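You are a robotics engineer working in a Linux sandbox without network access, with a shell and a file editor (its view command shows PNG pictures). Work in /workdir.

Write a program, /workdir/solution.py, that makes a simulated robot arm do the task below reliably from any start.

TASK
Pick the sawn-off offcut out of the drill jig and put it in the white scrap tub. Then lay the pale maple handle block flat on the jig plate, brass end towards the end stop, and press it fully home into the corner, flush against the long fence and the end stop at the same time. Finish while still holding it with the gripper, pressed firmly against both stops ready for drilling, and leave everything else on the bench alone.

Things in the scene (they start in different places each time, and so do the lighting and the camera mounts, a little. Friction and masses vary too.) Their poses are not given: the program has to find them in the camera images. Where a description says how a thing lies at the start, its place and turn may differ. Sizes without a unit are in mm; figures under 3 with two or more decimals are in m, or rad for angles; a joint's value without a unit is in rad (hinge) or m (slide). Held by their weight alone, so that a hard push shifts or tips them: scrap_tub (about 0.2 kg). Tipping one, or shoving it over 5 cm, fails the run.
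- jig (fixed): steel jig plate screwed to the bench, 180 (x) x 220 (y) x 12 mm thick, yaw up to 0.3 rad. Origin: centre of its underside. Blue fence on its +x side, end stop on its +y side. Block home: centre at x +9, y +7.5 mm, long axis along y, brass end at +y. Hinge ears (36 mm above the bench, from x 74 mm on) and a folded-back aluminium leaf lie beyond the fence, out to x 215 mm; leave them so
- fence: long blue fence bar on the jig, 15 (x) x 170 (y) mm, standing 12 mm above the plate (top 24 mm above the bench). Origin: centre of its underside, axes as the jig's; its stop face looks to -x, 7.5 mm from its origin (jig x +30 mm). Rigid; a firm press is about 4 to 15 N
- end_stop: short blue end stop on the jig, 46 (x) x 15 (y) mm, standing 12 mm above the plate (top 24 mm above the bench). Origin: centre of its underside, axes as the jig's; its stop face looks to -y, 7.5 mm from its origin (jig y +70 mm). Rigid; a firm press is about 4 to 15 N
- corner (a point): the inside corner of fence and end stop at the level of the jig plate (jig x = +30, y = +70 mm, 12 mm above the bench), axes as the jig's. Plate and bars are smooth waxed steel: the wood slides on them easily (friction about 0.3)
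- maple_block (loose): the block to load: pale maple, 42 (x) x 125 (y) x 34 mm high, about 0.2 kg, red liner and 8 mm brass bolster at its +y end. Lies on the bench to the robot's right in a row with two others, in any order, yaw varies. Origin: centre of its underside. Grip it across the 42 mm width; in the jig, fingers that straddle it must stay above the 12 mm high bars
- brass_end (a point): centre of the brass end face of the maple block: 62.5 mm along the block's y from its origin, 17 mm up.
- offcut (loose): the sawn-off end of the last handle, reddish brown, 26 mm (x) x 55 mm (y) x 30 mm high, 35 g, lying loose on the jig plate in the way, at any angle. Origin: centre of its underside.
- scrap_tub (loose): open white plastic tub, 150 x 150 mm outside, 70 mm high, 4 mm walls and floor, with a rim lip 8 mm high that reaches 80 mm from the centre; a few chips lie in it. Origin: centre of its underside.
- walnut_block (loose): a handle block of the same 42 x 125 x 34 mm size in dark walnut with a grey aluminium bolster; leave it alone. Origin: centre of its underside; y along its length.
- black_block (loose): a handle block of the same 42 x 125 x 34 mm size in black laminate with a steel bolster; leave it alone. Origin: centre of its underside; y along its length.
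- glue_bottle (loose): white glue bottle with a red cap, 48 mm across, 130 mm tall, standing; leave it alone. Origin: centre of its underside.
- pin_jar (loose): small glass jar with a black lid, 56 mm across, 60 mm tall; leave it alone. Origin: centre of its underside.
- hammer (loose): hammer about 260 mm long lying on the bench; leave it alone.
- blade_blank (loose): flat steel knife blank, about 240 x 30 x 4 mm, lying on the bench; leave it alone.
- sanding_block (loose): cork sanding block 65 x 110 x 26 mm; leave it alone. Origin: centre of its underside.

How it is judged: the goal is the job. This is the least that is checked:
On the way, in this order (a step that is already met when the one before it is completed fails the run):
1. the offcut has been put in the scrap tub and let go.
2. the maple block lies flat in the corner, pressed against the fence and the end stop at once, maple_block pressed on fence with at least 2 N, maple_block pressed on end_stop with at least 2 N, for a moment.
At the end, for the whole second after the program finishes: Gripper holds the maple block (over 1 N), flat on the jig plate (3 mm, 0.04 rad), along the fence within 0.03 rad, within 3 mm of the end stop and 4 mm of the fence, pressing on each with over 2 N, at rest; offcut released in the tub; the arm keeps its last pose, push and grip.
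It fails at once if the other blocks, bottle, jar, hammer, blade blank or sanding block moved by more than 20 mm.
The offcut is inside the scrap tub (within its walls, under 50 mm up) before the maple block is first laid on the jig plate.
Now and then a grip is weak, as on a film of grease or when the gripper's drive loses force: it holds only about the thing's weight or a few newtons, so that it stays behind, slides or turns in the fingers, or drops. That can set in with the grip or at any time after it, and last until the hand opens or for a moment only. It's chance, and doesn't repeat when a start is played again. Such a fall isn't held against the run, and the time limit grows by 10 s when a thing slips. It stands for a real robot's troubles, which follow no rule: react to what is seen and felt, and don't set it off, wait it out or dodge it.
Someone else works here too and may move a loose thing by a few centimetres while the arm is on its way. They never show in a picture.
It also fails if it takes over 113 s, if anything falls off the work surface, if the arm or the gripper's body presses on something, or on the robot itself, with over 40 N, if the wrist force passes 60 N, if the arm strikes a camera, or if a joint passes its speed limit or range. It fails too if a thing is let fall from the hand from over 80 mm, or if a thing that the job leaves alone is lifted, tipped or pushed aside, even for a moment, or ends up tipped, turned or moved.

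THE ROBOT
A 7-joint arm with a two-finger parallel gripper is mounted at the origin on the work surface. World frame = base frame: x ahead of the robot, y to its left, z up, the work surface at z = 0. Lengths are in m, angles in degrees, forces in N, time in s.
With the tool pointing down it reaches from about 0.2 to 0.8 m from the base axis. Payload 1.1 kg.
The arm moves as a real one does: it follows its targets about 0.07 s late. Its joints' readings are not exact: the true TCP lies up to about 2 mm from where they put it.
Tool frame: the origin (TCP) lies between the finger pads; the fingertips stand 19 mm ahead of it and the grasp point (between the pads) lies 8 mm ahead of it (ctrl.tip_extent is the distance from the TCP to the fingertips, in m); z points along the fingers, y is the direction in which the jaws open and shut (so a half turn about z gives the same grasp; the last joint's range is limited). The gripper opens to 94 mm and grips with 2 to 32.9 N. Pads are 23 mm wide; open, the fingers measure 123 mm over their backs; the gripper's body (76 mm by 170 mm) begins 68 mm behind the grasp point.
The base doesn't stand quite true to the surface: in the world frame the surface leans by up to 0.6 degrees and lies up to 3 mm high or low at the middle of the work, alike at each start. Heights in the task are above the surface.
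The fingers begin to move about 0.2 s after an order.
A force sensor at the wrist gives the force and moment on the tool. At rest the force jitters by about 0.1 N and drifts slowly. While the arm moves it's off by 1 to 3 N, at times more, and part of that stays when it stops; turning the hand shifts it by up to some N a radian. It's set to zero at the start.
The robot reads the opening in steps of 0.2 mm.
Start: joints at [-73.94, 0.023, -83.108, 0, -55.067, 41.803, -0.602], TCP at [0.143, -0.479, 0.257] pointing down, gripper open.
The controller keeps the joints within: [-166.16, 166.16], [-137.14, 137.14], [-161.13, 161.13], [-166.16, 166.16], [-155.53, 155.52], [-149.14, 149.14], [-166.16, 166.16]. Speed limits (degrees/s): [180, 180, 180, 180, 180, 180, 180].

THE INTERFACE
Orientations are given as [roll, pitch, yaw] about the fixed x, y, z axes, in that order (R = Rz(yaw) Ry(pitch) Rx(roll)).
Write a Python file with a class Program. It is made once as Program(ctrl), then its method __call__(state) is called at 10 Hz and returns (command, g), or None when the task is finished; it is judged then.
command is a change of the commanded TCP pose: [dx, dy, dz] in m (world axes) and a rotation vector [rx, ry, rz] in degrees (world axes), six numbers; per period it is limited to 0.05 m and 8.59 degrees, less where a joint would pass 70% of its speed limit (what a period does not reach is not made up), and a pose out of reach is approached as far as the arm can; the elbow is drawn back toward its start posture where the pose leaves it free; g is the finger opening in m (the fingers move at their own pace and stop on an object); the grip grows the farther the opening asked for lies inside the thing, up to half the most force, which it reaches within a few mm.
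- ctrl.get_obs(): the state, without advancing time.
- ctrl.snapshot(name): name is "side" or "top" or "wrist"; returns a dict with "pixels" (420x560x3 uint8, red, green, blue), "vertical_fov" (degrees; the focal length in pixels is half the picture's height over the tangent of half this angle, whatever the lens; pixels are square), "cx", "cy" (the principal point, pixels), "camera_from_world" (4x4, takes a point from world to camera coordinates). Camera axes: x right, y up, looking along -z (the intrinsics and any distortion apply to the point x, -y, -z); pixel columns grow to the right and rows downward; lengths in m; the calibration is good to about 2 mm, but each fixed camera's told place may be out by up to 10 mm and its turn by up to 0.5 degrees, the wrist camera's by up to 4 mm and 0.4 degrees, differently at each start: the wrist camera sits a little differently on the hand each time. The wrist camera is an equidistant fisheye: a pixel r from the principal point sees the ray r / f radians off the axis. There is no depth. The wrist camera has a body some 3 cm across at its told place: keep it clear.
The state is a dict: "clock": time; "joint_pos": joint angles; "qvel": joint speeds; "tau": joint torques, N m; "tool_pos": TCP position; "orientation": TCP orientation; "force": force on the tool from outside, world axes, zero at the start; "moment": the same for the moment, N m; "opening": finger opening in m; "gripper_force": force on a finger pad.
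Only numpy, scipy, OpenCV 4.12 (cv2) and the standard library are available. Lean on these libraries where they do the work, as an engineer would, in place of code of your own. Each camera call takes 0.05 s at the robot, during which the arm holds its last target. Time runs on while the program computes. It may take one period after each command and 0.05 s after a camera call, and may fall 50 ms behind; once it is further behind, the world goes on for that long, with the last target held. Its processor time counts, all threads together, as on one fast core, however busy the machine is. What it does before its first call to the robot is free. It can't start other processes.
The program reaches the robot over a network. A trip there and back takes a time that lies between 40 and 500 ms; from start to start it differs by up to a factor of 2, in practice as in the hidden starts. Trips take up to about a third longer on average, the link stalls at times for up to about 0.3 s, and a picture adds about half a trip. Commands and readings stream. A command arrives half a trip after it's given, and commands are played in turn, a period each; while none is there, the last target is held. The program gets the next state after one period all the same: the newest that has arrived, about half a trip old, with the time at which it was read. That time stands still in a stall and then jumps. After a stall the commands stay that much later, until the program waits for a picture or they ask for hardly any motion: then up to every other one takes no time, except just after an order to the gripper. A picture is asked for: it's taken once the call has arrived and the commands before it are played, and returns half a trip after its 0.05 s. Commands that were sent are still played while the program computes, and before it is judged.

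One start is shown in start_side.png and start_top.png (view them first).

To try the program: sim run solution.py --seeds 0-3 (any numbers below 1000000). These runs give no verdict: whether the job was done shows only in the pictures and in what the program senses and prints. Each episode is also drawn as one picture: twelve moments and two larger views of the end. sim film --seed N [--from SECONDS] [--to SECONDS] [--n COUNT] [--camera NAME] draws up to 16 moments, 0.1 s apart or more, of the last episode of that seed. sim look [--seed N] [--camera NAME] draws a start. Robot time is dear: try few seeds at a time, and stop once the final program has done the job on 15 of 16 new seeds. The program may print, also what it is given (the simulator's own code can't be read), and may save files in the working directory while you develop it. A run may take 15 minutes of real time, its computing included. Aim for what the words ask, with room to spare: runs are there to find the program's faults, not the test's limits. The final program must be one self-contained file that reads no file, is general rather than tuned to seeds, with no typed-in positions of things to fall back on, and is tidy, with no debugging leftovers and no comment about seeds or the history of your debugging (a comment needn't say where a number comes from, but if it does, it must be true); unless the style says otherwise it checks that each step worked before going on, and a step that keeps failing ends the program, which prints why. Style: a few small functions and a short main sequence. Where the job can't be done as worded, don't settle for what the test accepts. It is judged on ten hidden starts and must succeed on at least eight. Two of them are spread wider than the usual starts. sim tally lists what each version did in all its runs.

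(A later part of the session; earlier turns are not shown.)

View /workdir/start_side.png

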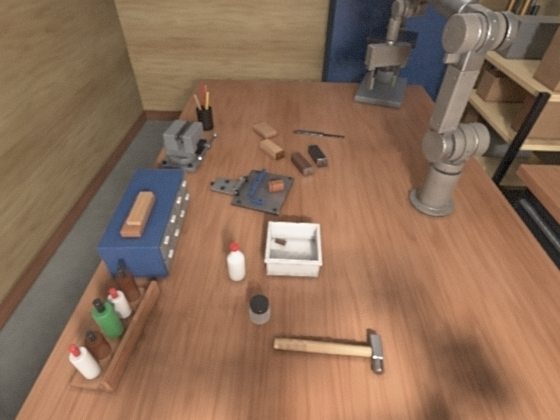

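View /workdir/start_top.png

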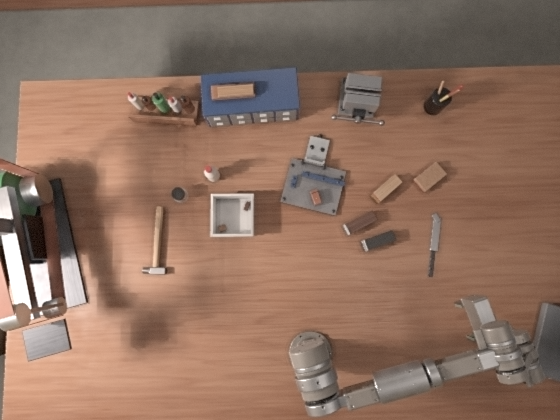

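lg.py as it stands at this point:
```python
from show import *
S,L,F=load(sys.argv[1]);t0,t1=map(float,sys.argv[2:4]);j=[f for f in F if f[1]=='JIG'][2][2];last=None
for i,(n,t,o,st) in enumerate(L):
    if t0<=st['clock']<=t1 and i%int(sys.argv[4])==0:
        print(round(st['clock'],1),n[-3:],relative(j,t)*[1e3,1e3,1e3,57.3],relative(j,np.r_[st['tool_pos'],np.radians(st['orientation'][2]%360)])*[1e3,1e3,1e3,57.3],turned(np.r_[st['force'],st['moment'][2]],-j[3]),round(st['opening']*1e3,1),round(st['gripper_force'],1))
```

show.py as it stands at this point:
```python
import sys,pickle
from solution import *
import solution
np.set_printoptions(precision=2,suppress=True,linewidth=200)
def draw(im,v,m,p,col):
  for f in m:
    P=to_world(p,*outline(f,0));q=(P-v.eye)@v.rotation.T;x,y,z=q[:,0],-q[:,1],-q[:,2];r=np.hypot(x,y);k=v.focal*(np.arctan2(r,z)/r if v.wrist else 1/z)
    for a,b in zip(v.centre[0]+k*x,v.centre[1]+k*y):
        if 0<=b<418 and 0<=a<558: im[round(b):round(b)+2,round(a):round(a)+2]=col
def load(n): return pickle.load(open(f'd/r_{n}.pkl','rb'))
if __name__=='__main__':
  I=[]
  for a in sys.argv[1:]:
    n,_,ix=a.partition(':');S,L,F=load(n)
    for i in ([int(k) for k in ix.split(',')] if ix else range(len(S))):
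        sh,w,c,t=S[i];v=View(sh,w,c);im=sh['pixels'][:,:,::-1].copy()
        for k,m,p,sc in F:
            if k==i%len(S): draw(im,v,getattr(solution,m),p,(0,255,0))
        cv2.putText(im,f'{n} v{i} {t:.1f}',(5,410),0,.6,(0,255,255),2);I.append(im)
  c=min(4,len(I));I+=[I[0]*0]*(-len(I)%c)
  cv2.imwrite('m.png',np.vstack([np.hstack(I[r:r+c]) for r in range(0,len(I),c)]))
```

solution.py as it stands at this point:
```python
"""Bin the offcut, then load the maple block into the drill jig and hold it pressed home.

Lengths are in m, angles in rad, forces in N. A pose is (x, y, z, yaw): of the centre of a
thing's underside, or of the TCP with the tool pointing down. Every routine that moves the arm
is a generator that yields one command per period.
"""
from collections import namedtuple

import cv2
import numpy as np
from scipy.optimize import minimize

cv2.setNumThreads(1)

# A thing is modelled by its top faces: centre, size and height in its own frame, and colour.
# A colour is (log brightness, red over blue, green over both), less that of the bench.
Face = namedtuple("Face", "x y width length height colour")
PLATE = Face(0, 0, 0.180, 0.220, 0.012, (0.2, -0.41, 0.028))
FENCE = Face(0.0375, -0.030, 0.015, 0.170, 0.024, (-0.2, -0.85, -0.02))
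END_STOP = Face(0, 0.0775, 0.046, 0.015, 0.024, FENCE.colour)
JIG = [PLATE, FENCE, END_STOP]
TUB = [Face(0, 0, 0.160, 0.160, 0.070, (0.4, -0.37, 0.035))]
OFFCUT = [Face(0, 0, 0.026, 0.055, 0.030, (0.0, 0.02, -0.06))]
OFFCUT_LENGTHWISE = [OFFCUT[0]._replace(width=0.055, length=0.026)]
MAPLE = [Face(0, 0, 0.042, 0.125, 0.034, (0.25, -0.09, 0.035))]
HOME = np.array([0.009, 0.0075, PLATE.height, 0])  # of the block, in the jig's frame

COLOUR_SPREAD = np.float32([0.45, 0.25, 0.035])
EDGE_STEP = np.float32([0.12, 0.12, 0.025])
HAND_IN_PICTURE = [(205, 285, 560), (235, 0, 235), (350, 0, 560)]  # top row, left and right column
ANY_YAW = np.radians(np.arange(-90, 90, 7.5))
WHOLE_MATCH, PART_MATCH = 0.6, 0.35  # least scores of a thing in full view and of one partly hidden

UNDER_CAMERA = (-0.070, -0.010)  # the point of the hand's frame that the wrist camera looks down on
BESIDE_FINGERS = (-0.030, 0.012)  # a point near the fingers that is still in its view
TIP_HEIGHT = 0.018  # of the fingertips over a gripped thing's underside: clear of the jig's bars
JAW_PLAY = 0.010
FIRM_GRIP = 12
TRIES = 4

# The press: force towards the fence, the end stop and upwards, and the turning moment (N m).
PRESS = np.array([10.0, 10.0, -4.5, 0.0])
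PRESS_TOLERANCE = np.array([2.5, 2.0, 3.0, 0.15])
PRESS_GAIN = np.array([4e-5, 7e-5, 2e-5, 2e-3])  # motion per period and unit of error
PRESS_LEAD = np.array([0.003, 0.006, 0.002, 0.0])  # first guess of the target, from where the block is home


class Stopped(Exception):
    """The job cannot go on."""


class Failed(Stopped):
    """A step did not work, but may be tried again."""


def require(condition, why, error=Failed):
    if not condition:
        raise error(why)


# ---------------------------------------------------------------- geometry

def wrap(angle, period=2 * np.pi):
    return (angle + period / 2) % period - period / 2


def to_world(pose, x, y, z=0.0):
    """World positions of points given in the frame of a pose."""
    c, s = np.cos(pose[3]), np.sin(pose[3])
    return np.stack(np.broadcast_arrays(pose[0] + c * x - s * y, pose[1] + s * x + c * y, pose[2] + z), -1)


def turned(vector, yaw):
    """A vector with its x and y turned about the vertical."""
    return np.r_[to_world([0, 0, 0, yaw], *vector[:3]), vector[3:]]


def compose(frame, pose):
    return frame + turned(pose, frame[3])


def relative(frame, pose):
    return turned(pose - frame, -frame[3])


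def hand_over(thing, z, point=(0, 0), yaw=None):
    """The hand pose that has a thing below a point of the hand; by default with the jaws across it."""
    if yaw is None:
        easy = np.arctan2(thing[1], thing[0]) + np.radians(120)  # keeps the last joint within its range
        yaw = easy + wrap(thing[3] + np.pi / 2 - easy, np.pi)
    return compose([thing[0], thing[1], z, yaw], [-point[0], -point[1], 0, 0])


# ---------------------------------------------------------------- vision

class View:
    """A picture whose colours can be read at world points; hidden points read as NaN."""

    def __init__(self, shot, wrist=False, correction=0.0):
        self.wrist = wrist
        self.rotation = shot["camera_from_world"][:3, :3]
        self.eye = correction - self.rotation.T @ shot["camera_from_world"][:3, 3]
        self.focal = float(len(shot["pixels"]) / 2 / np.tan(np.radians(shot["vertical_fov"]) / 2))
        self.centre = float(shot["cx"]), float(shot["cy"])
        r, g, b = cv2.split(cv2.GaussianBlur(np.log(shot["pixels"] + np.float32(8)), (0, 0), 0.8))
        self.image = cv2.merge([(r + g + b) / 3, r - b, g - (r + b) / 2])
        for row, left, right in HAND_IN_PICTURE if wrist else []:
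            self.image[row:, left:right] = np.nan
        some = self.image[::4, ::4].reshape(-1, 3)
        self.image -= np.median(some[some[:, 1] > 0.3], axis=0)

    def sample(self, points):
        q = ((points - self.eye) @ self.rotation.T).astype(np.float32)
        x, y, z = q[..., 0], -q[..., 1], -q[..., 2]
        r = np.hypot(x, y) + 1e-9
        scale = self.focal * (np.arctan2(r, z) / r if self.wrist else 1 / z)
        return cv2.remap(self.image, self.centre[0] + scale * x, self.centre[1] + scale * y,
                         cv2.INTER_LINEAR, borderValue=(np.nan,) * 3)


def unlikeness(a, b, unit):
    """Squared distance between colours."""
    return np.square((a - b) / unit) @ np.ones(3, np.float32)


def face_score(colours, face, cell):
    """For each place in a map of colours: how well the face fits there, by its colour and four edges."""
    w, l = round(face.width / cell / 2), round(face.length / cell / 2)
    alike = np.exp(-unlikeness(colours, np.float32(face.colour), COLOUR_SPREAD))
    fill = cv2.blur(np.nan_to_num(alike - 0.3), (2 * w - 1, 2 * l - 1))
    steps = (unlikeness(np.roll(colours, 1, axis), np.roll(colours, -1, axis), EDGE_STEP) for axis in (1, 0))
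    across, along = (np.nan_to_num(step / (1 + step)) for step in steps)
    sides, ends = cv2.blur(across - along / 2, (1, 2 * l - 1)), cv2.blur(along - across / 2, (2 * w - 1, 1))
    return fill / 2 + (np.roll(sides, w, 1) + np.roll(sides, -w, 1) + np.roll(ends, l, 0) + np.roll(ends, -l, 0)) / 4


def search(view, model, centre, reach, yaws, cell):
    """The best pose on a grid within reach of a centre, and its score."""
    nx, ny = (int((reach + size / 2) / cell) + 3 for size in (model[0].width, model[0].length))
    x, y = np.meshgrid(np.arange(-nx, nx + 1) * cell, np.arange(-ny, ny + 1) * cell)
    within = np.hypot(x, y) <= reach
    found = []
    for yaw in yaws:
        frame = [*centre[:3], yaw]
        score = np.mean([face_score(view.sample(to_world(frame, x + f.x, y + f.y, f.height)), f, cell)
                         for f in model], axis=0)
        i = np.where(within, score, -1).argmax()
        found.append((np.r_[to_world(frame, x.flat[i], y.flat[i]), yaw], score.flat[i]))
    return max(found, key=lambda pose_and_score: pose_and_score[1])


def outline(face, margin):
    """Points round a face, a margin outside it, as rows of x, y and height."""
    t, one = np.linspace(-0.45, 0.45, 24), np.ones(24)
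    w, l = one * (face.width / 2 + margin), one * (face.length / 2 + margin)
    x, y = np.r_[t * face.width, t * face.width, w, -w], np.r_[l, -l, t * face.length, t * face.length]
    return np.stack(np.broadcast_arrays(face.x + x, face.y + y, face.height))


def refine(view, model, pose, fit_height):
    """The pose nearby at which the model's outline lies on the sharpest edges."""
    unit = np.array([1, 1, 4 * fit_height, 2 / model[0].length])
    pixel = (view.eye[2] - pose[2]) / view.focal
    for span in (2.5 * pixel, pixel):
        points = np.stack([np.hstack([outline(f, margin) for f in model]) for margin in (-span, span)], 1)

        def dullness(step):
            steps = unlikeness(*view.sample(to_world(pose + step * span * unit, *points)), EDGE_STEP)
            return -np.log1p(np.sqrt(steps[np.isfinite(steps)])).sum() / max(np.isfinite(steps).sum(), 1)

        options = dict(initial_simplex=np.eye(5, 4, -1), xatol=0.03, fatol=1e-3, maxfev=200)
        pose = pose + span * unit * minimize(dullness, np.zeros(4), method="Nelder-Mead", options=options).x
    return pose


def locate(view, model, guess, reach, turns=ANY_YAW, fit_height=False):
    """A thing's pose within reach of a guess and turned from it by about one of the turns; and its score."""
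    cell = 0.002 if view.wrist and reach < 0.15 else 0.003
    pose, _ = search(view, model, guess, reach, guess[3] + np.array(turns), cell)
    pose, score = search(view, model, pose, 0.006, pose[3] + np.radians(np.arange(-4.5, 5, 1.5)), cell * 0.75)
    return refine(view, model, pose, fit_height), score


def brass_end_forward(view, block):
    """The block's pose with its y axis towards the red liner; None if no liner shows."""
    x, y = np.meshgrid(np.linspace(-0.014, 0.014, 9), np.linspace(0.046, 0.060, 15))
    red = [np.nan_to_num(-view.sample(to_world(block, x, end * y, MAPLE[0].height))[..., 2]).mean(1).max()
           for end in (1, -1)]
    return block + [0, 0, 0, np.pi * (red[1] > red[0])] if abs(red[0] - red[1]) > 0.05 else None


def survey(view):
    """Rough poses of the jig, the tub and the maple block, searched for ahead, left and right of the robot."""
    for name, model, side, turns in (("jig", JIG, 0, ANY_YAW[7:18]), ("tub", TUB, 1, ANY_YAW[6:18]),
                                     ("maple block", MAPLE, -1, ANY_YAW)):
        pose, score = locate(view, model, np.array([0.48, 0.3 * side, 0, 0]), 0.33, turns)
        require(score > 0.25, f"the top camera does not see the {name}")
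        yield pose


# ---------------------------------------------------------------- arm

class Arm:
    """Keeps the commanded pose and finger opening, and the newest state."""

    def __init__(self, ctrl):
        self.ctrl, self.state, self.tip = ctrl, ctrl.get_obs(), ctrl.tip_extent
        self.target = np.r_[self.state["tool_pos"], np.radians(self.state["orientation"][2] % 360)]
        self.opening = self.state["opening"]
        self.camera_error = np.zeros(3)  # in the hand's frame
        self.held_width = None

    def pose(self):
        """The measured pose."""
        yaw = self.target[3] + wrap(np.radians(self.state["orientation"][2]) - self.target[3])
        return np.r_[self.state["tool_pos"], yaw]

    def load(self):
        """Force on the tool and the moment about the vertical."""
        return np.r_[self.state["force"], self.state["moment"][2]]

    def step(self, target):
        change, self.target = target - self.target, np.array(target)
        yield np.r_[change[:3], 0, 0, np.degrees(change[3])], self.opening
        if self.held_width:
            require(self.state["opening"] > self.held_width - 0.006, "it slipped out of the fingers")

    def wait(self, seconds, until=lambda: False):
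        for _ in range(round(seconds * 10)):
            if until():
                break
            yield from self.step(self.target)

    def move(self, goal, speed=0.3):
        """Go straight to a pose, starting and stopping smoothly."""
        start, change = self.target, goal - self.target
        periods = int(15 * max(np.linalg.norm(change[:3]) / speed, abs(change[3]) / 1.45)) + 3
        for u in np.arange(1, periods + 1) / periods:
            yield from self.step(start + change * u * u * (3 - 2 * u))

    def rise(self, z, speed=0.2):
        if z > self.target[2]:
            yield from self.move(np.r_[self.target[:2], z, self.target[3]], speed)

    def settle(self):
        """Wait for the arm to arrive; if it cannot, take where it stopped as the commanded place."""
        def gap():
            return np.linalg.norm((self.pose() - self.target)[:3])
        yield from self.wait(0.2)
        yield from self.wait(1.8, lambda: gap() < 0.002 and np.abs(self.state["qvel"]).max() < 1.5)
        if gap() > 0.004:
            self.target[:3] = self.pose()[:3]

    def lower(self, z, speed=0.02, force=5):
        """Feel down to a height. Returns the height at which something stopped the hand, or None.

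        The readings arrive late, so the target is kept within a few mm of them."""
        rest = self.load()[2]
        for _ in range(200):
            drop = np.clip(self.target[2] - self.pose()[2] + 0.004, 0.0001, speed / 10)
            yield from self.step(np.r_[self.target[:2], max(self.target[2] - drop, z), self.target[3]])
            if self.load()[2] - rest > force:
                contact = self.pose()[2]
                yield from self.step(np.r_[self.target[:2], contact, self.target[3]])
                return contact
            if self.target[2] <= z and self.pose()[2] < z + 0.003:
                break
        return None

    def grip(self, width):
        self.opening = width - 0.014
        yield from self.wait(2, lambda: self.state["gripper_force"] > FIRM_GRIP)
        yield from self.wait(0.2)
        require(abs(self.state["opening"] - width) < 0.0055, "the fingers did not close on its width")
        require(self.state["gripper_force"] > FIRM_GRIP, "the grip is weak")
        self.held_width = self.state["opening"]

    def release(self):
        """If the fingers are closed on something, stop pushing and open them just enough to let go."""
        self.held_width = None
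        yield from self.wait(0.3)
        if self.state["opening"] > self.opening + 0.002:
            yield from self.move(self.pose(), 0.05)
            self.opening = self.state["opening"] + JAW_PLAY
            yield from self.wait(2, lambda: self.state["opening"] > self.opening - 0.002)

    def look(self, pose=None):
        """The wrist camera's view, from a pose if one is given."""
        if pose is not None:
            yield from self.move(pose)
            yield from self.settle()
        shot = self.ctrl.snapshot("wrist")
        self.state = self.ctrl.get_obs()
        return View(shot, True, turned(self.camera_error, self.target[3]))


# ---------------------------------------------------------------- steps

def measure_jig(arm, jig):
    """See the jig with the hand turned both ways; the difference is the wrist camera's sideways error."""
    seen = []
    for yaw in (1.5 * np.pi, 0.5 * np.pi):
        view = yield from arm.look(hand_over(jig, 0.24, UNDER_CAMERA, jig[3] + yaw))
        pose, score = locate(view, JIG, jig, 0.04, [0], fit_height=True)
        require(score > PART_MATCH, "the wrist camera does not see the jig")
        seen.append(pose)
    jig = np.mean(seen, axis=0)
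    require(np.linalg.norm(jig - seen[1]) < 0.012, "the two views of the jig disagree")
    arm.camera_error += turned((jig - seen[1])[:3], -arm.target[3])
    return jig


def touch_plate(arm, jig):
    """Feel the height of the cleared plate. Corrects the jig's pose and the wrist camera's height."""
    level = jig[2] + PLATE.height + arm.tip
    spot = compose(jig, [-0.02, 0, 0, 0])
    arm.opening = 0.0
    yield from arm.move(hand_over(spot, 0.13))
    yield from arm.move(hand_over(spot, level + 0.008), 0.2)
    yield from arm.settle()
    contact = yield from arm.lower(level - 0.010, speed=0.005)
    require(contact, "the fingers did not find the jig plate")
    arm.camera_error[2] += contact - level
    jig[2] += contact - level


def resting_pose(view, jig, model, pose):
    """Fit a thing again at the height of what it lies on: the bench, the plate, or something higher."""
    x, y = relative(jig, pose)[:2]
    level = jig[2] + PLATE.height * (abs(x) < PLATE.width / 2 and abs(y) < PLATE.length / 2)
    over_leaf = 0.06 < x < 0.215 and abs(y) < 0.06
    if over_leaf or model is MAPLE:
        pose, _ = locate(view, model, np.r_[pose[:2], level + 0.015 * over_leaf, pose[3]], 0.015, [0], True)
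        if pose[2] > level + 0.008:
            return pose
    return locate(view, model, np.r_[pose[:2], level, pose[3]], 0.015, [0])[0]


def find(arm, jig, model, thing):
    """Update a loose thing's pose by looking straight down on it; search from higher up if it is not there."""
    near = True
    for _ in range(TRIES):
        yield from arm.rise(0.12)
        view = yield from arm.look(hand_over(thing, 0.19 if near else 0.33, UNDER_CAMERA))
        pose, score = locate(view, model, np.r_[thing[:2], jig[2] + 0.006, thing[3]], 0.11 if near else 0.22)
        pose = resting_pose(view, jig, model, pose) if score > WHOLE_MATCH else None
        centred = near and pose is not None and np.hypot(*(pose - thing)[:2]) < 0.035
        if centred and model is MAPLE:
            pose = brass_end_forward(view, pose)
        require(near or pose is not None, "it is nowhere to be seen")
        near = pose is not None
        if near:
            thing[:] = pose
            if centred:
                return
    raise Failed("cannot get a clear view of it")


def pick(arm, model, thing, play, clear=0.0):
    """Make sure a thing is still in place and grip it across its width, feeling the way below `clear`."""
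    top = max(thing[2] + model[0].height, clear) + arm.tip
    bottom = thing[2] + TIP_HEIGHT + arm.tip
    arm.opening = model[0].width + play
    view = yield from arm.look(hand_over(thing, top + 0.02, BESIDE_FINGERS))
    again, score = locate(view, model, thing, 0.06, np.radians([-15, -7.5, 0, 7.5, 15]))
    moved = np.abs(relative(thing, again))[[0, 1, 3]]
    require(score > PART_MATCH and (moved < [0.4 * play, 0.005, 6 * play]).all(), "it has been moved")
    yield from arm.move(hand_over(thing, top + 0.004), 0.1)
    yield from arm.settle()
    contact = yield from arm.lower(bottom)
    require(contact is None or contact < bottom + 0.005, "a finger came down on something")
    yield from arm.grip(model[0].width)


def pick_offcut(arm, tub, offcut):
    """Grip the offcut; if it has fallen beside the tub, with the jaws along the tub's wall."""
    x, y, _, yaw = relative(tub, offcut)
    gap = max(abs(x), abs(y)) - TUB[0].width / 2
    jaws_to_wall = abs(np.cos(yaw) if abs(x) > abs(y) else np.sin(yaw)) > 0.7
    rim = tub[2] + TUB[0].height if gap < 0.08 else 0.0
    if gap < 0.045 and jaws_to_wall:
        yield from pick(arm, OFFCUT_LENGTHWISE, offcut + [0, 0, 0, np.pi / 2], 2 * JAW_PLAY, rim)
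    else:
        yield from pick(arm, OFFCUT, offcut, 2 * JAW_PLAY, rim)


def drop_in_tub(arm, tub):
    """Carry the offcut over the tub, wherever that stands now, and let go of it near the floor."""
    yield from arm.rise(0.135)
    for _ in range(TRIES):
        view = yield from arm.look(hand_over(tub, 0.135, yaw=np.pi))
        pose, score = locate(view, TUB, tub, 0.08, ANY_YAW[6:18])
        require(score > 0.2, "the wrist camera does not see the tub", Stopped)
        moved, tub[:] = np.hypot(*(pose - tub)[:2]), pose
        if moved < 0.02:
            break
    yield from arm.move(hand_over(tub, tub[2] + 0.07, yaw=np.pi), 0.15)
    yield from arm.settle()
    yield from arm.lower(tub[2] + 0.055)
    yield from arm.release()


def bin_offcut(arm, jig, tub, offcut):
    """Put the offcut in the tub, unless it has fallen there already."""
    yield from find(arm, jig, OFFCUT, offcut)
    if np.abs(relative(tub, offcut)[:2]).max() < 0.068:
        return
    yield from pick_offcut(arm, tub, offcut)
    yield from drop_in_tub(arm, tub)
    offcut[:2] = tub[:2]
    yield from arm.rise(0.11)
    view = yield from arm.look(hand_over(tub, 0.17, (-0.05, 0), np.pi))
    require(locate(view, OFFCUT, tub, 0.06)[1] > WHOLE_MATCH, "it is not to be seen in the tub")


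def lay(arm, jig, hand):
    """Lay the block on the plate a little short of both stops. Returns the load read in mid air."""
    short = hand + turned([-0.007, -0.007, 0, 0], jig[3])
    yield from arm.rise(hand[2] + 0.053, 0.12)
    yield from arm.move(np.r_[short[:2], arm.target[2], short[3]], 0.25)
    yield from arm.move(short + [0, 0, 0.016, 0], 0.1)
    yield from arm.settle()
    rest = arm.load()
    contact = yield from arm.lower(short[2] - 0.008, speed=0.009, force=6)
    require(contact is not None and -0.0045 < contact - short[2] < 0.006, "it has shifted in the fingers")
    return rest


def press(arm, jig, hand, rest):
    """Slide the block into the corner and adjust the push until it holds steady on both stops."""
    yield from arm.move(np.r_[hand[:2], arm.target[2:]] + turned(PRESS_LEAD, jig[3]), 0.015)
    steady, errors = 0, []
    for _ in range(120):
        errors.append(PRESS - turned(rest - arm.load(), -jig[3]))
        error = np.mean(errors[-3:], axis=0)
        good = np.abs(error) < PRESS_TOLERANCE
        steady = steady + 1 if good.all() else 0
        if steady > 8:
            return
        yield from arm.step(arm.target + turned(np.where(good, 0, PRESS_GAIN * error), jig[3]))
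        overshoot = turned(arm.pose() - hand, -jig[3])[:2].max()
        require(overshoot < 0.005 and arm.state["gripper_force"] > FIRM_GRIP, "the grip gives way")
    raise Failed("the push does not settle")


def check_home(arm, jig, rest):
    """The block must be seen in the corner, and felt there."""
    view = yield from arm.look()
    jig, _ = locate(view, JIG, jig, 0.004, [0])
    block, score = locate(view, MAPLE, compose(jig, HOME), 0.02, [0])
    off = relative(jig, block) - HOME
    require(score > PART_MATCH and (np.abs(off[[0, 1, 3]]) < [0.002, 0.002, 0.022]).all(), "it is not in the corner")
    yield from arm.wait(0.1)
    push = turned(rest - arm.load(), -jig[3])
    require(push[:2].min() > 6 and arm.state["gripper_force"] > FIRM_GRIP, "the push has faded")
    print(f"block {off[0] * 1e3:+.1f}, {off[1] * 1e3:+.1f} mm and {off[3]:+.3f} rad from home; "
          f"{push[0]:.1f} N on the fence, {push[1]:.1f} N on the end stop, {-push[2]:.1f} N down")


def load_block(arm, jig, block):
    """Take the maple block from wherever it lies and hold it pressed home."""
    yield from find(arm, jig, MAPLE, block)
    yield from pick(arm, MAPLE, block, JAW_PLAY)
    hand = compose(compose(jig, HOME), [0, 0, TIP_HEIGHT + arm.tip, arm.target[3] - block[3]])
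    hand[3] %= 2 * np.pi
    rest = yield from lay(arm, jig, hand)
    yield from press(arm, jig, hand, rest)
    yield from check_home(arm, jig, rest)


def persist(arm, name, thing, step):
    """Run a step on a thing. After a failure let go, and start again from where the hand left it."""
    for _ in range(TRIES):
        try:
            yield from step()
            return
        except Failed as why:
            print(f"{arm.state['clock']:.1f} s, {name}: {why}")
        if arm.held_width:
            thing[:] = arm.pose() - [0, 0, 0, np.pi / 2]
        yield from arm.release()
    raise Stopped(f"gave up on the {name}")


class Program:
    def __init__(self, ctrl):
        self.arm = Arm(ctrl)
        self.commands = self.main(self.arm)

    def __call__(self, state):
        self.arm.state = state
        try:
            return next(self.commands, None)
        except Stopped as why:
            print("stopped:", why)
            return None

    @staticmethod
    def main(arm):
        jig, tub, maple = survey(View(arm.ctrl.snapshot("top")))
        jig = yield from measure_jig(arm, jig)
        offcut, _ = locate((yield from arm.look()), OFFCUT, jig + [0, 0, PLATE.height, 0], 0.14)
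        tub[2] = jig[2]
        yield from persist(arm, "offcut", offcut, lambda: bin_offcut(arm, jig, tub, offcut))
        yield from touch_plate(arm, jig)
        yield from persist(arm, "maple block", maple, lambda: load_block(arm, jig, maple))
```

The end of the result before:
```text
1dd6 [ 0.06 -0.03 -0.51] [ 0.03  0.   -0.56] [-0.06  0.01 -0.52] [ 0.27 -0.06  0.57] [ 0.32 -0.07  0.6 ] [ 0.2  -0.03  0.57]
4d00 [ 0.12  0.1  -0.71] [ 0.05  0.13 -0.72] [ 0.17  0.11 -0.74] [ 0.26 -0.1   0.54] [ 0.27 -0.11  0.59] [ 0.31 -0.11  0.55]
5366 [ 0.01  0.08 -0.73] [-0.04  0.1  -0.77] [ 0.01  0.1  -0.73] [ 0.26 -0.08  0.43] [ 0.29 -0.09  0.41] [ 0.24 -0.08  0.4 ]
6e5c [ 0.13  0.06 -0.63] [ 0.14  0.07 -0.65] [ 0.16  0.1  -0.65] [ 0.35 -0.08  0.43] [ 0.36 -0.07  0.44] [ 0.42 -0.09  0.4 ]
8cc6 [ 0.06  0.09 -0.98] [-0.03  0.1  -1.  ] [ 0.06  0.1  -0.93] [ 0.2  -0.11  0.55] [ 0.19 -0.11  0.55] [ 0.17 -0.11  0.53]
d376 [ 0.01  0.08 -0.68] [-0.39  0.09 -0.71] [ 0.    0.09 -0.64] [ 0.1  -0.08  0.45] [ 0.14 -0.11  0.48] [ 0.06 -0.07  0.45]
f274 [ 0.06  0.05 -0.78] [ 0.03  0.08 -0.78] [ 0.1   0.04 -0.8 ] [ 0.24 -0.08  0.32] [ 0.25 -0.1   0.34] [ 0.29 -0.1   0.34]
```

```bash
cd /workdir; python3 - <<'E'
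s=open('solution.py').read()
def rep(a,b):
    global s
    assert s.count(a)==1,a
    s=s.replace(a,b)
rep("(0.0, 0.02, -0.06)","(0.03, 0.07, -0.074)")
rep("(0.25, -0.09, 0.035)","(0.25, -0.09, 0.042)")
rep("[(205, 285, 560), (235, 0, 235), (350, 0, 560)]","[(195, 285, 560), (230, 0, 235), (350, 0, 560)]")
rep("= 0.6, 0.35 ","= 0.6, 0.2 ")
rep("(-0.030, 0.012)","(-0.036, 0.012)")
rep("contact < bottom + 0.005","contact < bottom + 0.006")
rep('score > 0.2, "the wrist camera does not see the tub"','score > PART_MATCH, "the wrist camera does not see the tub"')
rep('score > 0.25, f"the top','score > PART_MATCH, f"the top')
rep('score > PART_MATCH, "the wrist camera does not see the jig"','score > 2 * PART_MATCH, "the wrist camera does not see the jig"')
rep("""    yield from arm.move(hand_over(tub, tub[2] + 0.07, yaw=np.pi), 0.15)""","""    yield from arm.move(hand_over(tub, tub[2] + 0.065, yaw=np.pi), 0.15)""")
open('solution.py','w').write(s)
E
cat > inj.py <<'E'

_Q=Program
class Program(_Q):
    """Injects faults: (phase, steps into it, opening to send, kind)."""
    def __init__(s,c): _Q.__init__(s,c);s.f=[dict(x) for x in FAULTS];s.end=0
    def __call__(s,st):
        if s.end:
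            s.end+=1
            if s.end%10==0: print(st['clock'],st['force'],st['tool_pos'])
            return (np.zeros(6),s.arm.opening) if s.end<52 else None
        r=_Q.__call__(s,st)
        if r is None: s.end=1;print(st['clock'],st['force'],st['tool_pos']);return np.zeros(6),s.arm.opening
        if s.f:
            f=s.f[0]
            if f['phase'] in _L[-1][0] or f.get('n',0)>=f['at']:
                f['n']=f.get('n',0)+1
                if f['n']==f['at']: print('INJECT',f,st['clock'])
                if f['n']>=f['at']:
                    if f['n']>=f['at']+f['len'] or r[1]>f['g']+.002: s.f.pop(0)
                    else: return r[0],f['g']
        return r
E
(cat solution.py tail.py inj.py; echo "FAULTS=[dict(phase='drop_in_tub',at=22,len=2,g=.031),dict(phase='lay',at=20,len=2,g=.047)]") > devA.py
(cat solution.py tail.py inj.py; echo "FAULTS=[dict(phase='press',at=3,len=200,g=.0418)]") > devB.py
sim run devA.py --seeds 4; sim run devB.py --seeds 5
```

```text
seed 4: ran (119.17 s, 1.18 s of it while the program computed)
  peaks (forces smoothed over 0.04 s; joint_speed as a share of its limit): {'wrist_N': 17.45, 'joint_speed': 0.46}
  printed:
      0.0 v0 JIG [ 0.5979  0.136   0.     -0.2554] 0.52
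      0.0 v0 TUB [ 0.3755  0.436   0.     -0.0146] 1.07
      0.0 v0 MAPLE [ 0.458  -0.2577  0.     -0.3394] 0.93
      5.5 v1 JIG [ 0.6052  0.1347 -0.0023 -0.2431] 0.74
      9.9 v2 JIG [ 0.6052  0.1332 -0.0007 -0.2464] 0.81
      10.4 v3 OFFCUT [ 0.5456  0.1088  0.0105 -1.8787] 1.0
      13.4 v4 OFFCUT [ 0.5456  0.1098  0.0045 -1.8607] 1.05
      13.4 v4 OFFCUT [ 0.5456  0.1099  0.0105 -1.8504] 1.06
      15.7 v5 OFFCUT [ 0.546   0.1105  0.0105 -1.8328] 0.62
    INJECT {'phase': 'drop_in_tub', 'at': 22, 'len': 2, 'g': 0.031, 'n': 22} 22.6333
    23.4 s, offcut: it slipped out of the fingers
      25.4 v6 OFFCUT [0.4011 0.3023 0.0045 1.6654] 1.02
      25.4 v6 OFFCUT [ 0.4012  0.3003 -0.0015  1.6635] 1.06
      27.3 v7 OFFCUT [0.4011 0.3006 0.0045 1.6478] 1.03
      27.3 v7 OFFCUT [ 0.401   0.3003 -0.0015  1.6537] 1.05
      28.9 v8 OFFCUT [ 0.4014  0.3005 -0.0015  1.6478] 0.72
    39.2 s, offcut: the grip is weak
      43.7 v9 OFFCUT [0.4015 0.2995 0.0045 1.6517] 1.04
      43.7 v9 OFFCUT [ 0.4013  0.2992 -0.0015  1.6582] 1.07
      45.9 v10 OFFCUT [ 0.4017  0.2992 -0.0015  1.6443] 0.74
      59.4 v11 TUB [ 0.3799  0.4343 -0.0015 -0.0008] 0.52
      66.2 v12 OFFCUT [ 0.3903  0.4293 -0.0015 -1.5635] 1.13
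      69.7-71.3 lower to 0.0195 contact 0.0339 [ 0.0007  0.0002 -0.0008]
      75.1 v13 MAPLE [ 0.4681 -0.2625  0.0089 -0.3286] 1.06
      75.1 v13 MAPLE [ 0.4678 -0.2631  0.0051 -0.328 ] 1.15
      75.1 v13 MAPLE [ 0.4679 -0.2633  0.0029 -0.3293] 1.16
      77.0 v14 MAPLE [ 0.4679 -0.2631  0.0029 -0.3368] 0.57
    INJECT {'phase': 'lay', 'at': 20, 'len': 2, 'g': 0.047, 'n': 20} 84.1833
    85.0 s, maple block: it slipped out of the fingers
      88.4 v15 MAPLE [ 0.5139 -0.1467  0.0089 -0.268 ] 0.89
      88.4 v15 MAPLE [ 0.5138 -0.1467  0.0081 -0.2676] 0.91
      88.4 v15 MAPLE [ 0.5138 -0.1465  0.0029 -0.2672] 0.91
      90.0 v16 MAPLE [ 0.5159 -0.1386  0.0089 -0.2671] 1.01
      90.0 v16 MAPLE [ 0.5157 -0.1389  0.0062 -0.2664] 1.05
      90.0 v16 MAPLE [ 0.5156 -0.139   0.0029 -0.2664] 1.05
      91.7 v17 MAPLE [ 0.5157 -0.1389  0.0029 -0.2738] 0.57
      101.1-104.3 lower to 0.0439 contact 0.0516 [0.0007 0.0002 0.0037]
    d/r_d035.pkl
      112.3 v18 JIG [ 0.605   0.1343  0.0029 -0.2476] 0.37
      112.3 v18 MAPLE [ 0.6159  0.1398  0.0149 -0.2432] 0.5
    block +0.2, +0.5 mm and +0.004 rad from home; 8.3 N on the fence, 9.4 N on the end stop, 5.2 N down
    d/r_d035.pkl
    112.4833 [-9.3764 -6.9509  3.124 ] [0.6165 0.1387 0.052 ]
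    113.3833 [-9.4208 -6.9819  3.2977] [0.6165 0.1387 0.052 ]
    114.3833 [-9.4917 -6.9639  3.2383] [0.6165 0.1387 0.052 ]
    115.3833 [-9.5551 -6.9593  3.2184] [0.6165 0.1387 0.052 ]
    116.3833 [-9.4178 -7.049   3.1706] [0.6165 0.1387 0.052 ]
    117.3833 [-9.5644 -6.9804  3.2137] [0.6165 0.1387 0.0519]
seed 4 drawn, picture: /workdir/pics/film_10_4.png
1 run
seed 5: ran (102.77 s, 0.96 s of it while the program computed)
  peaks (forces smoothed over 0.04 s; joint_speed as a share of its limit): {'wrist_N': 19.05, 'joint_speed': 0.46}
  printed:
      0.0 v0 JIG [ 0.5527  0.196   0.     -0.1286] 0.46
      0.0 v0 TUB [ 0.3873  0.4507  0.     -0.0869] 1.04
      0.0 v0 MAPLE [ 0.5463 -0.2502  0.      0.4884] 1.05
      5.6 v1 JIG [ 0.5554  0.2006 -0.0005 -0.1254] 0.72
      9.9 v2 JIG [ 0.5514  0.1948  0.0013 -0.1297] 0.73
      10.4 v3 OFFCUT [0.516  0.1643 0.0124 0.6735] 1.01
      12.7 v4 OFFCUT [0.5169 0.1644 0.0064 0.6722] 1.0
      12.7 v4 OFFCUT [0.517  0.1646 0.0124 0.6638] 1.03
      14.4 v5 OFFCUT [0.517  0.164  0.0124 0.6927] 0.56
    18.6 s, offcut: the grip is weak
      22.2 v6 OFFCUT [0.5168 0.1643 0.0064 0.6522] 1.01
      22.2 v6 OFFCUT [0.5171 0.1644 0.0124 0.6601] 1.02
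      23.9 v7 OFFCUT [0.5168 0.1638 0.0124 0.682 ] 0.56
      31.6 v8 TUB [ 0.3851  0.4534  0.0004 -0.0803] 0.49
      38.7 v9 OFFCUT [ 0.3877  0.45    0.0004 -1.6245] 1.03
      42.0-44.0 lower to 0.0214 contact 0.0342 [ 0.0031 -0.0016 -0.0009]
      48.1 v10 MAPLE [ 0.5505 -0.2495  0.0092  0.502 ] 1.06
      48.1 v10 MAPLE [ 0.5507 -0.2504  0.0047  0.5023] 1.13
      48.1 v10 MAPLE [ 0.5507 -0.2506  0.0032  0.5025] 1.14
      50.0 v11 MAPLE [ 0.5519 -0.2494  0.0032  0.4994] 0.62
      60.5-64.2 lower to 0.0442 contact 0.0525 [ 0.0031 -0.0016  0.0019]
    INJECT {'phase': 'press', 'at': 3, 'len': 200, 'g': 0.0418, 'n': 3} 64.3833
    66.2 s, maple block: the grip gives way
      70.7 v12 MAPLE [ 0.5628  0.2003  0.0092 -0.1321] 1.17
      70.7 v12 MAPLE [ 0.5634  0.2014  0.0166 -0.1325] 1.14
      70.7 v12 MAPLE [ 0.5633  0.201   0.0152 -0.1319] 1.15
      72.5 v13 MAPLE [ 0.5638  0.2018  0.0152 -0.1297] 0.59
      80.1-83.4 lower to 0.0442 contact 0.0528 [ 0.0031 -0.0016  0.0019]
      95.9 v14 JIG [ 0.5542  0.1988  0.0032 -0.1274] 0.31
      95.9 v14 MAPLE [ 0.5646  0.2052  0.0152 -0.1277] 0.48
    block +0.5, +0.2 mm and -0.000 rad from home; 7.6 N on the fence, 11.7 N on the end stop, 6.7 N down
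    d/r_bf6e.pkl
    96.0917 [ -8.5583 -10.7459   4.5921] [0.5642 0.2039 0.0531]
    96.9917 [ -8.6689 -10.6211   4.6163] [0.5642 0.2039 0.0531]
    97.9917 [ -8.4362 -10.5603   4.747 ] [0.5642 0.2039 0.0531]
    98.9917 [ -8.5484 -10.5756   4.8402] [0.5642 0.2039 0.0531]
    99.9917 [ -8.5458 -10.6705   4.7194] [0.5642 0.2039 0.0531]
    100.9917 [ -8.4636 -10.655    4.7119] [0.5642 0.2039 0.0531]
seed 5 drawn, picture: /workdir/pics/film_11_5.png
1 run
```

```bash
cd /workdir; python3 lg.py bf6e 17.4 20.5 1; python3 lg.py d035 37.6 40.5 2;  python3 lg.py bf6e 83 96 5; cat > tl.py <<'E'
from show import *
S,L,F=load(sys.argv[1]);last=None;o=[]
for n,t,op,st in L:
    k=[x for x in n if x not in('main','persist','step','wait','_lower','bin_offcut','load_block','pick_offcut')]
    if k!=last: o.append((st['clock'],'/'.join(k)));last=k
print('; '.join(f'{a[1]} {b[0]-a[0]:.1f}' for a,b in zip(o,o[1:])))
E
python3 tl.py bf6e; python3 show.py d035:6,8,15,18
```

View /workdir/m.png

```text
17.4 ['_lower', 'lower', 'step'] [-30.15 -34.39  49.78 135.48] [-29.76 -35.03  54.02 135.44] [-0.3  -0.16  0.34 -0.01] 45.9 0.0
17.5 ['_lower', 'lower', 'step'] [-30.15 -34.39  48.89 135.48] [-29.36 -34.84  52.89 135.44] [ 0.02 -0.09  0.29 -0.  ] 45.9 0.0
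17.6 ['_lower', 'lower', 'step'] [-30.15 -34.39  48.09 135.48] [-30.08 -35.15  50.84 135.44] [-0.16 -0.46 -0.24 -0.01] 45.9 0.0
17.7 ['grip', 'wait', 'step'] [-30.15 -34.39  48.09 135.48] [-30.14 -35.19  50.33 135.44] [-0.1  -0.34 -0.48  0.  ] 45.9 0.0
17.8 ['grip', 'wait', 'step'] [-30.15 -34.39  48.09 135.48] [-30.04 -35.14  50.35 135.44] [-0.01 -0.33 -0.29 -0.  ] 45.9 0.0
17.9 ['grip', 'wait', 'step'] [-30.15 -34.39  48.09 135.48] [-29.66 -34.98  50.38 135.44] [ 0.14 -0.58 -0.51 -0.  ] 45.9 0.0
18.0 ['grip', 'wait', 'step'] [-30.15 -34.39  48.09 135.48] [-29.39 -34.87  49.71 135.44] [ 0.54 -0.11 -0.2   0.01] 45.9 0.0
18.1 ['grip', 'wait', 'step'] [-30.15 -34.39  48.09 135.48] [-29.99 -35.11  48.69 135.44] [ 0.24 -0.37 -0.3   0.02] 45.9 0.0
18.2 ['grip', 'wait', 'step'] [-30.15 -34.39  48.09 135.48] [-30.08 -35.15  48.58 135.44] [ 0.1  -0.66 -0.04  0.01] 44.5 0.0
18.3 ['grip', 'wait', 'step'] [-30.15 -34.39  48.09 135.48] [-30.07 -35.16  48.57 135.44] [ 0.02 -0.62 -0.16  0.01] 28.7 0.0
18.4 ['grip', 'wait', 'step'] [-30.15 -34.39  48.09 135.48] [-30.06 -35.16  48.6  135.44] [-0.01 -0.57  0.13 -0.  ] 25.9 16.4
18.5 ['grip', 'wait', 'step'] [-30.15 -34.39  48.09 135.48] [-30.07 -35.17  48.59 135.44] [ 0.05 -0.56  0.16 -0.  ] 25.9 16.4
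18.6 ['release', 'wait', 'step'] [-30.15 -34.39  48.09 135.48] [-30.08 -35.18  48.58 135.44] [ 0.08 -0.64  0.04  0.01] 25.9 2.1
18.7 ['release', 'wait', 'step'] [-30.15 -34.39  48.09 135.48] [-30.07 -35.18  48.58 135.44] [-0.04 -0.51  0.06  0.01] 25.9 2.0
18.8 ['release', 'wait', 'step'] [-30.15 -34.39  48.09 135.48] [-30.06 -35.18  48.59 135.44] [-0.2  -0.65  0.03  0.01] 25.9 2.0
18.9 ['release', 'move', 'step'] [-30.13 -34.59  48.21 135.47] [-30.08 -35.17  48.58 135.44] [-0.   -0.64  0.01  0.01] 25.9 2.0
19.0 ['release', 'move', 'step'] [-30.1  -34.97  48.45 135.45] [-30.09 -35.16  48.57 135.44] [-0.02 -0.73  0.04  0.01] 25.9 2.0
19.1 ['release', 'move', 'step'] [-30.08 -35.17  48.58 135.44] [-30.08 -35.19  48.56 135.44] [-0.02 -0.65  0.07 -0.  ] 25.9 2.0
19.2 ['release', 'wait', 'step'] [-30.08 -35.17  48.58 135.44] [-29.95 -35.12  48.59 135.44] [ 0.07 -0.37 -0.04  0.  ] 25.9 2.0
19.3 ['release', 'wait', 'step'] [-30.08 -35.17  48.58 135.44] [-29.91 -35.11  48.58 135.44] [-0.1  -0.41  0.04 -0.01] 25.9 2.0
19.4 ['release', 'wait', 'step'] [-30.08 -35.17  48.58 135.44] [-29.91 -35.1   48.57 135.44] [-0.14 -0.47  0.05  0.01] 25.9 2.0
19.5 ['release', 'wait', 'step'] [-30.08 -35.17  48.58 135.44] [-29.91 -35.1   48.59 135.44] [-0.08 -0.49 -0.03  0.  ] 25.9 2.0
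19.6 ['release', 'wait', 'step'] [-30.08 -35.17  48.58 135.44] [-29.91 -35.1   48.58 135.44] [-0.05 -0.46  0.02  0.  ] 25.9 2.0
19.7 ['release', 'wait', 'step'] [-30.08 -35.17  48.58 135.44] [-29.91 -35.08  48.58 135.46] [ 0.04 -0.28 -0.06  0.  ] 27.5 0.0
19.8 ['rise', 'move', 'step'] [-30.08 -35.17  51.59 135.44] [-29.91 -35.08  48.58 135.47] [ 0.26 -0.23  0.2   0.01] 34.8 0.0
19.9 ['rise', 'move', 'step'] [-30.08 -35.17  59.53 135.44] [-29.91 -35.1   48.57 135.47] [ 0.06 -0.37 -0.01  0.01] 35.8 0.0
20.0 ['rise', 'move', 'step'] [-30.08 -35.17  70.76 135.44] [-29.92 -35.1   48.56 135.47] [ 0.16 -0.28  0.09  0.01] 35.8 0.0
20.1 ['rise', 'move', 'step'] [-30.08 -35.17  83.63 135.44] [-29.92 -35.1   48.57 135.47] [ 0.05 -0.32  0.12 -0.  ] 35.8 0.0
20.2 ['rise', 'move', 'step'] [-30.08 -35.17  96.5  135.44] [-30.18 -35.2   48.67 135.48] [ 0.22 -0.43 -0.33  0.  ] 36.0 0.0
20.3 ['rise', 'move', 'step'] [-30.08 -35.17 107.72 135.44] [-33.39 -36.66  51.97 135.47] [-0.45  0.06 -1.25  0.  ] 36.0 0.0
20.4 ['rise', 'move', 'step'] [-30.08 -35.17 115.66 135.44] [-33.65 -36.79  62.45 135.47] [ 0.69 -0.03 -0.37  0.  ] 36.0 0.0
20.5 ['rise', 'move', 'step'] [-30.08 -35.17 118.67 135.44] [-31.61 -35.88  77.45 135.48] [0.84 0.4  0.45 0.02] 36.0 0.0
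37.6 ['_lower', 'lower', 'step'] [-238.86  112.24   41.54  198.88] [-238.8   112.58   45.54  198.92] [ 1.14  0.45 -0.07 -0.01] 45.9 0.0
37.8 ['_lower', 'lower', 'step'] [-238.86  112.24   38.3   198.88] [-239.31  111.98   42.3   198.92] [ 1.14  0.08 -0.58 -0.01] 45.9 0.0
38.0 ['_lower', 'lower', 'step'] [-238.86  112.24   38.1   198.88] [-239.19  112.13   42.26  198.92] [ 1.   -0.06 -0.55 -0.01] 45.9 0.0
38.2 ['_lower', 'lower', 'step'] [-238.86  112.24   36.21  198.88] [-239.01  112.34   39.96  198.92] [ 1.05 -0.4   0.14 -0.01] 45.9 0.0
38.4 ['grip', 'wait', 'step'] [-238.86  112.24   36.21  198.88] [-239.23  112.06   38.69  198.92] [ 1.26 -0.17  0.14 -0.  ] 45.9 0.0
38.6 ['grip', 'wait', 'step'] [-238.86  112.24   36.21  198.88] [-238.84  112.54   38.45  198.92] [ 1.03 -0.58  0.13 -0.01] 45.9 0.0
38.8 ['grip', 'wait', 'step'] [-238.86  112.24   36.21  198.88] [-239.24  112.08   36.79  198.92] [ 0.7   0.16 -0.37 -0.  ] 45.7 0.0
39.0 ['grip', 'wait', 'step'] [-238.86  112.24   36.21  198.88] [-239.21  112.09   36.81  198.92] [ 0.92  0.26 -0.1   0.01] 25.9 16.4
39.2 ['release', 'wait', 'step'] [-238.86  112.24   36.21  198.88] [-239.21  112.09   36.81  198.92] [ 0.9   0.16 -0.21 -0.01] 25.9 1.2
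39.4 ['release', 'wait', 'step'] [-238.86  112.24   36.21  198.88] [-239.21  112.07   36.8   198.92] [ 1.02  0.14 -0.13 -0.01] 25.9 1.1
39.6 ['release', 'move', 'step'] [-239.13  112.12   36.64  198.91] [-238.97  111.88   36.79  198.88] [ 1.16  0.69 -0.2  -0.01] 25.9 1.1
39.8 ['release', 'wait', 'step'] [-239.23  112.08   36.79  198.92] [-238.63  111.6    36.79  198.83] [ 0.83  0.52 -0.09 -0.01] 25.9 1.1
40.0 ['release', 'wait', 'step'] [-239.23  112.08   36.79  198.92] [-238.62  111.59   36.8   198.83] [ 0.72  0.4  -0.05 -0.01] 25.9 1.1
40.2 ['release', 'wait', 'step'] [-239.23  112.08   36.79  198.92] [-238.63  111.59   36.79  198.83] [ 0.79  0.38 -0.04 -0.01] 25.9 1.1
40.4 ['rise', 'move', 'step'] [-239.23  112.08   39.67  198.92] [-238.61  111.6    36.81  198.83] [ 0.92  0.38 -0.23 -0.01] 34.3 0.0
83.4 ['press', 'move', 'step'] [ 3.72  3.72 51.53 90.13] [ 3.61  3.47 51.52 90.13] [-1.46 -1.23  5.57  0.02] 42.0 16.4
83.9 ['press', 'move', 'step'] [ 6.    6.7  51.99 90.13] [ 3.78  3.53 51.51 90.13] [-2.56 -1.66 12.12  0.02] 42.0 16.5
84.4 ['press', 'move', 'step'] [ 9.8  11.66 52.75 90.13] [ 4.42  3.84 51.53 90.13] [-3.1  -2.6  12.48  0.  ] 42.0 16.4
84.9 ['press', 'move', 'step'] [12.95 15.77 53.38 90.13] [ 8.84  7.8  51.48 90.02] [-0.84 -3.06  9.1  -0.01] 42.0 16.4
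85.4 ['load_block', 'press', 'step'] [14.19 17.14 53.84 90.13] [10.81 10.4  51.52 90.02] [-3.01 -7.16 11.08  0.15] 42.0 16.4
85.9 ['load_block', 'press', 'step'] [15.2  17.51 54.78 90.23] [11.02 10.46 51.54 90.03] [-5.51 -9.51 12.02  0.25] 42.0 16.5
86.4 ['load_block', 'press', 'step'] [16.02 17.51 55.67 90.39] [11.27 10.51 51.6  90.03] [ -5.06 -11.49  10.22   0.3 ] 42.0 16.5
86.9 ['load_block', 'press', 'step'] [16.87 17.52 56.36 90.54] [11.33 10.52 51.61 90.09] [ -5.48 -11.96   8.14   0.14] 42.0 16.5
87.4 ['load_block', 'press', 'step'] [17.61 17.37 56.89 90.54] [11.36 10.55 51.61 90.17] [ -5.76 -11.89   6.86  -0.06] 42.0 16.4
87.9 ['load_block', 'press', 'step'] [18.3  17.23 57.29 90.54] [11.42 10.57 51.65 90.2 ] [ -6.37 -12.12   5.67  -0.06] 42.0 16.5
88.4 ['load_block', 'press', 'step'] [18.93 16.48 57.42 90.54] [11.45 10.6  51.68 90.23] [ -6.13 -12.19   4.75  -0.11] 42.0 16.5
88.9 ['load_block', 'press', 'step'] [19.55 15.73 57.42 90.52] [11.48 10.6  51.69 90.28] [ -6.71 -12.13   4.85  -0.18] 42.0 16.5
89.4 ['load_block', 'press', 'step'] [19.87 15.44 57.42 90.41] [11.47 10.65 51.69 90.33] [ -7.11 -12.05   5.19  -0.23] 42.0 16.5
89.9 ['load_block', 'press', 'step'] [19.87 15.   57.61 90.29] [11.48 10.64 51.68 90.34] [ -7.5  -12.27   5.7   -0.19] 42.0 16.5
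90.4 ['load_block', 'press', 'step'] [19.98 14.7  57.87 90.18] [11.49 10.65 51.7  90.34] [ -6.7  -11.8    5.15  -0.21] 42.0 16.5
90.9 ['load_block', 'press', 'step'] [20.53 14.71 57.87 90.06] [11.49 10.62 51.69 90.32] [ -6.78 -11.81   5.29  -0.12] 42.0 16.5
91.4 ['load_block', 'press', 'step'] [21.08 14.71 57.87 90.06] [11.5  10.64 51.75 90.29] [ -6.48 -11.48   2.13   0.  ] 42.0 16.5
91.9 ['load_block', 'press', 'step'] [21.08 14.41 57.87 90.06] [11.53 10.66 51.75 90.3 ] [ -7.76 -12.02   5.1   -0.02] 42.0 16.5
92.4 ['load_block', 'press', 'step'] [21.08 13.84 57.87 90.06] [11.54 10.67 51.77 90.3 ] [ -7.87 -12.14   4.97  -0.02] 42.0 16.5
92.9 ['load_block', 'press', 'step'] [21.08 13.56 57.87 90.06] [11.54 10.67 51.77 90.3 ] [ -7.92 -12.22   5.05   0.  ] 42.0 16.5
93.4 ['load_block', 'press', 'step'] [21.08 13.13 57.87 90.06] [11.54 10.67 51.76 90.3 ] [ -7.81 -12.08   5.04  -0.01] 42.0 16.5
93.9 ['load_block', 'press', 'step'] [21.08 12.71 57.87 90.06] [11.53 10.67 51.77 90.29] [ -7.84 -12.12   5.06  -0.01] 42.0 16.5
94.4 ['load_block', 'press', 'step'] [21.08 12.14 57.87 90.06] [11.54 10.66 51.75 90.29] [ -7.89 -12.15   5.04   0.  ] 42.0 16.5
94.9 ['load_block', 'press', 'step'] [21.08 11.99 57.87 90.06] [11.54 10.66 51.76 90.31] [ -7.1  -11.77   4.7   -0.09] 42.0 16.5
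95.4 ['check_home', 'wait', 'step'] [21.08 11.99 57.87 90.06] [11.54 10.68 51.77 90.32] [ -7.05 -11.72   4.69  -0.12] 42.0 16.5
measure_jig/look/move 4.7; measure_jig/look/settle 0.4; measure_jig/look/move 4.0; measure_jig/look/settle 0.4; find/look/move 2.1; find/look/settle 0.6; pick/look/move 1.3; pick/look/settle 0.4; pick/move 1.4; pick/settle 0.3; pick/lower 2.1; pick/grip 0.9; release 0.3; release/move 0.3; release 0.6; find/rise/move 0.8; find/look/move 0.7; find/look/settle 0.4; pick/look/move 1.3; pick/look/settle 0.4; pick/move 1.4; pick/settle 0.3; pick/lower 2.1; pick/grip 0.9; drop_in_tub/rise/move 0.9; drop_in_tub/look/move 1.8; drop_in_tub/look/settle 0.4; drop_in_tub/move 1.4; drop_in_tub/settle 0.4; drop_in_tub/lower 1.5; drop_in_tub/release 0.3; drop_in_tub/release/move 0.3; drop_in_tub/release 0.6; rise/move 0.7; look/move 0.6; look/settle 1.2; touch_plate/move 3.4; touch_plate/settle 0.4; touch_plate/lower 2.0; find/rise/move 0.9; find/look/move 2.3; find/look/settle 0.5; pick/look/move 1.5; pick/look/settle 0.4; pick/move 1.4; pick/settle 0.3; pick/lower 3.1; pick/grip 1.0; lay/rise/move 1.1; lay/move 3.7; lay/settle 0.4; lay/lower 3.7; press/move 1.9; press 0.1; release 0.3; release/move 0.6; release 0.7; find/rise/move 0.8; find/look/move 0.7; find/look/settle 0.9; pick/look/move 1.4; pick/look/settle 0.4; pick/move 1.4; pick/settle 0.4; pick/lower 3.1; pick/grip 0.8; lay/rise/move 0.8; lay/move 1.2; lay/settle 0.4; lay/lower 3.3; press/move 1.9; press 10.1; check_home 0.7
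```

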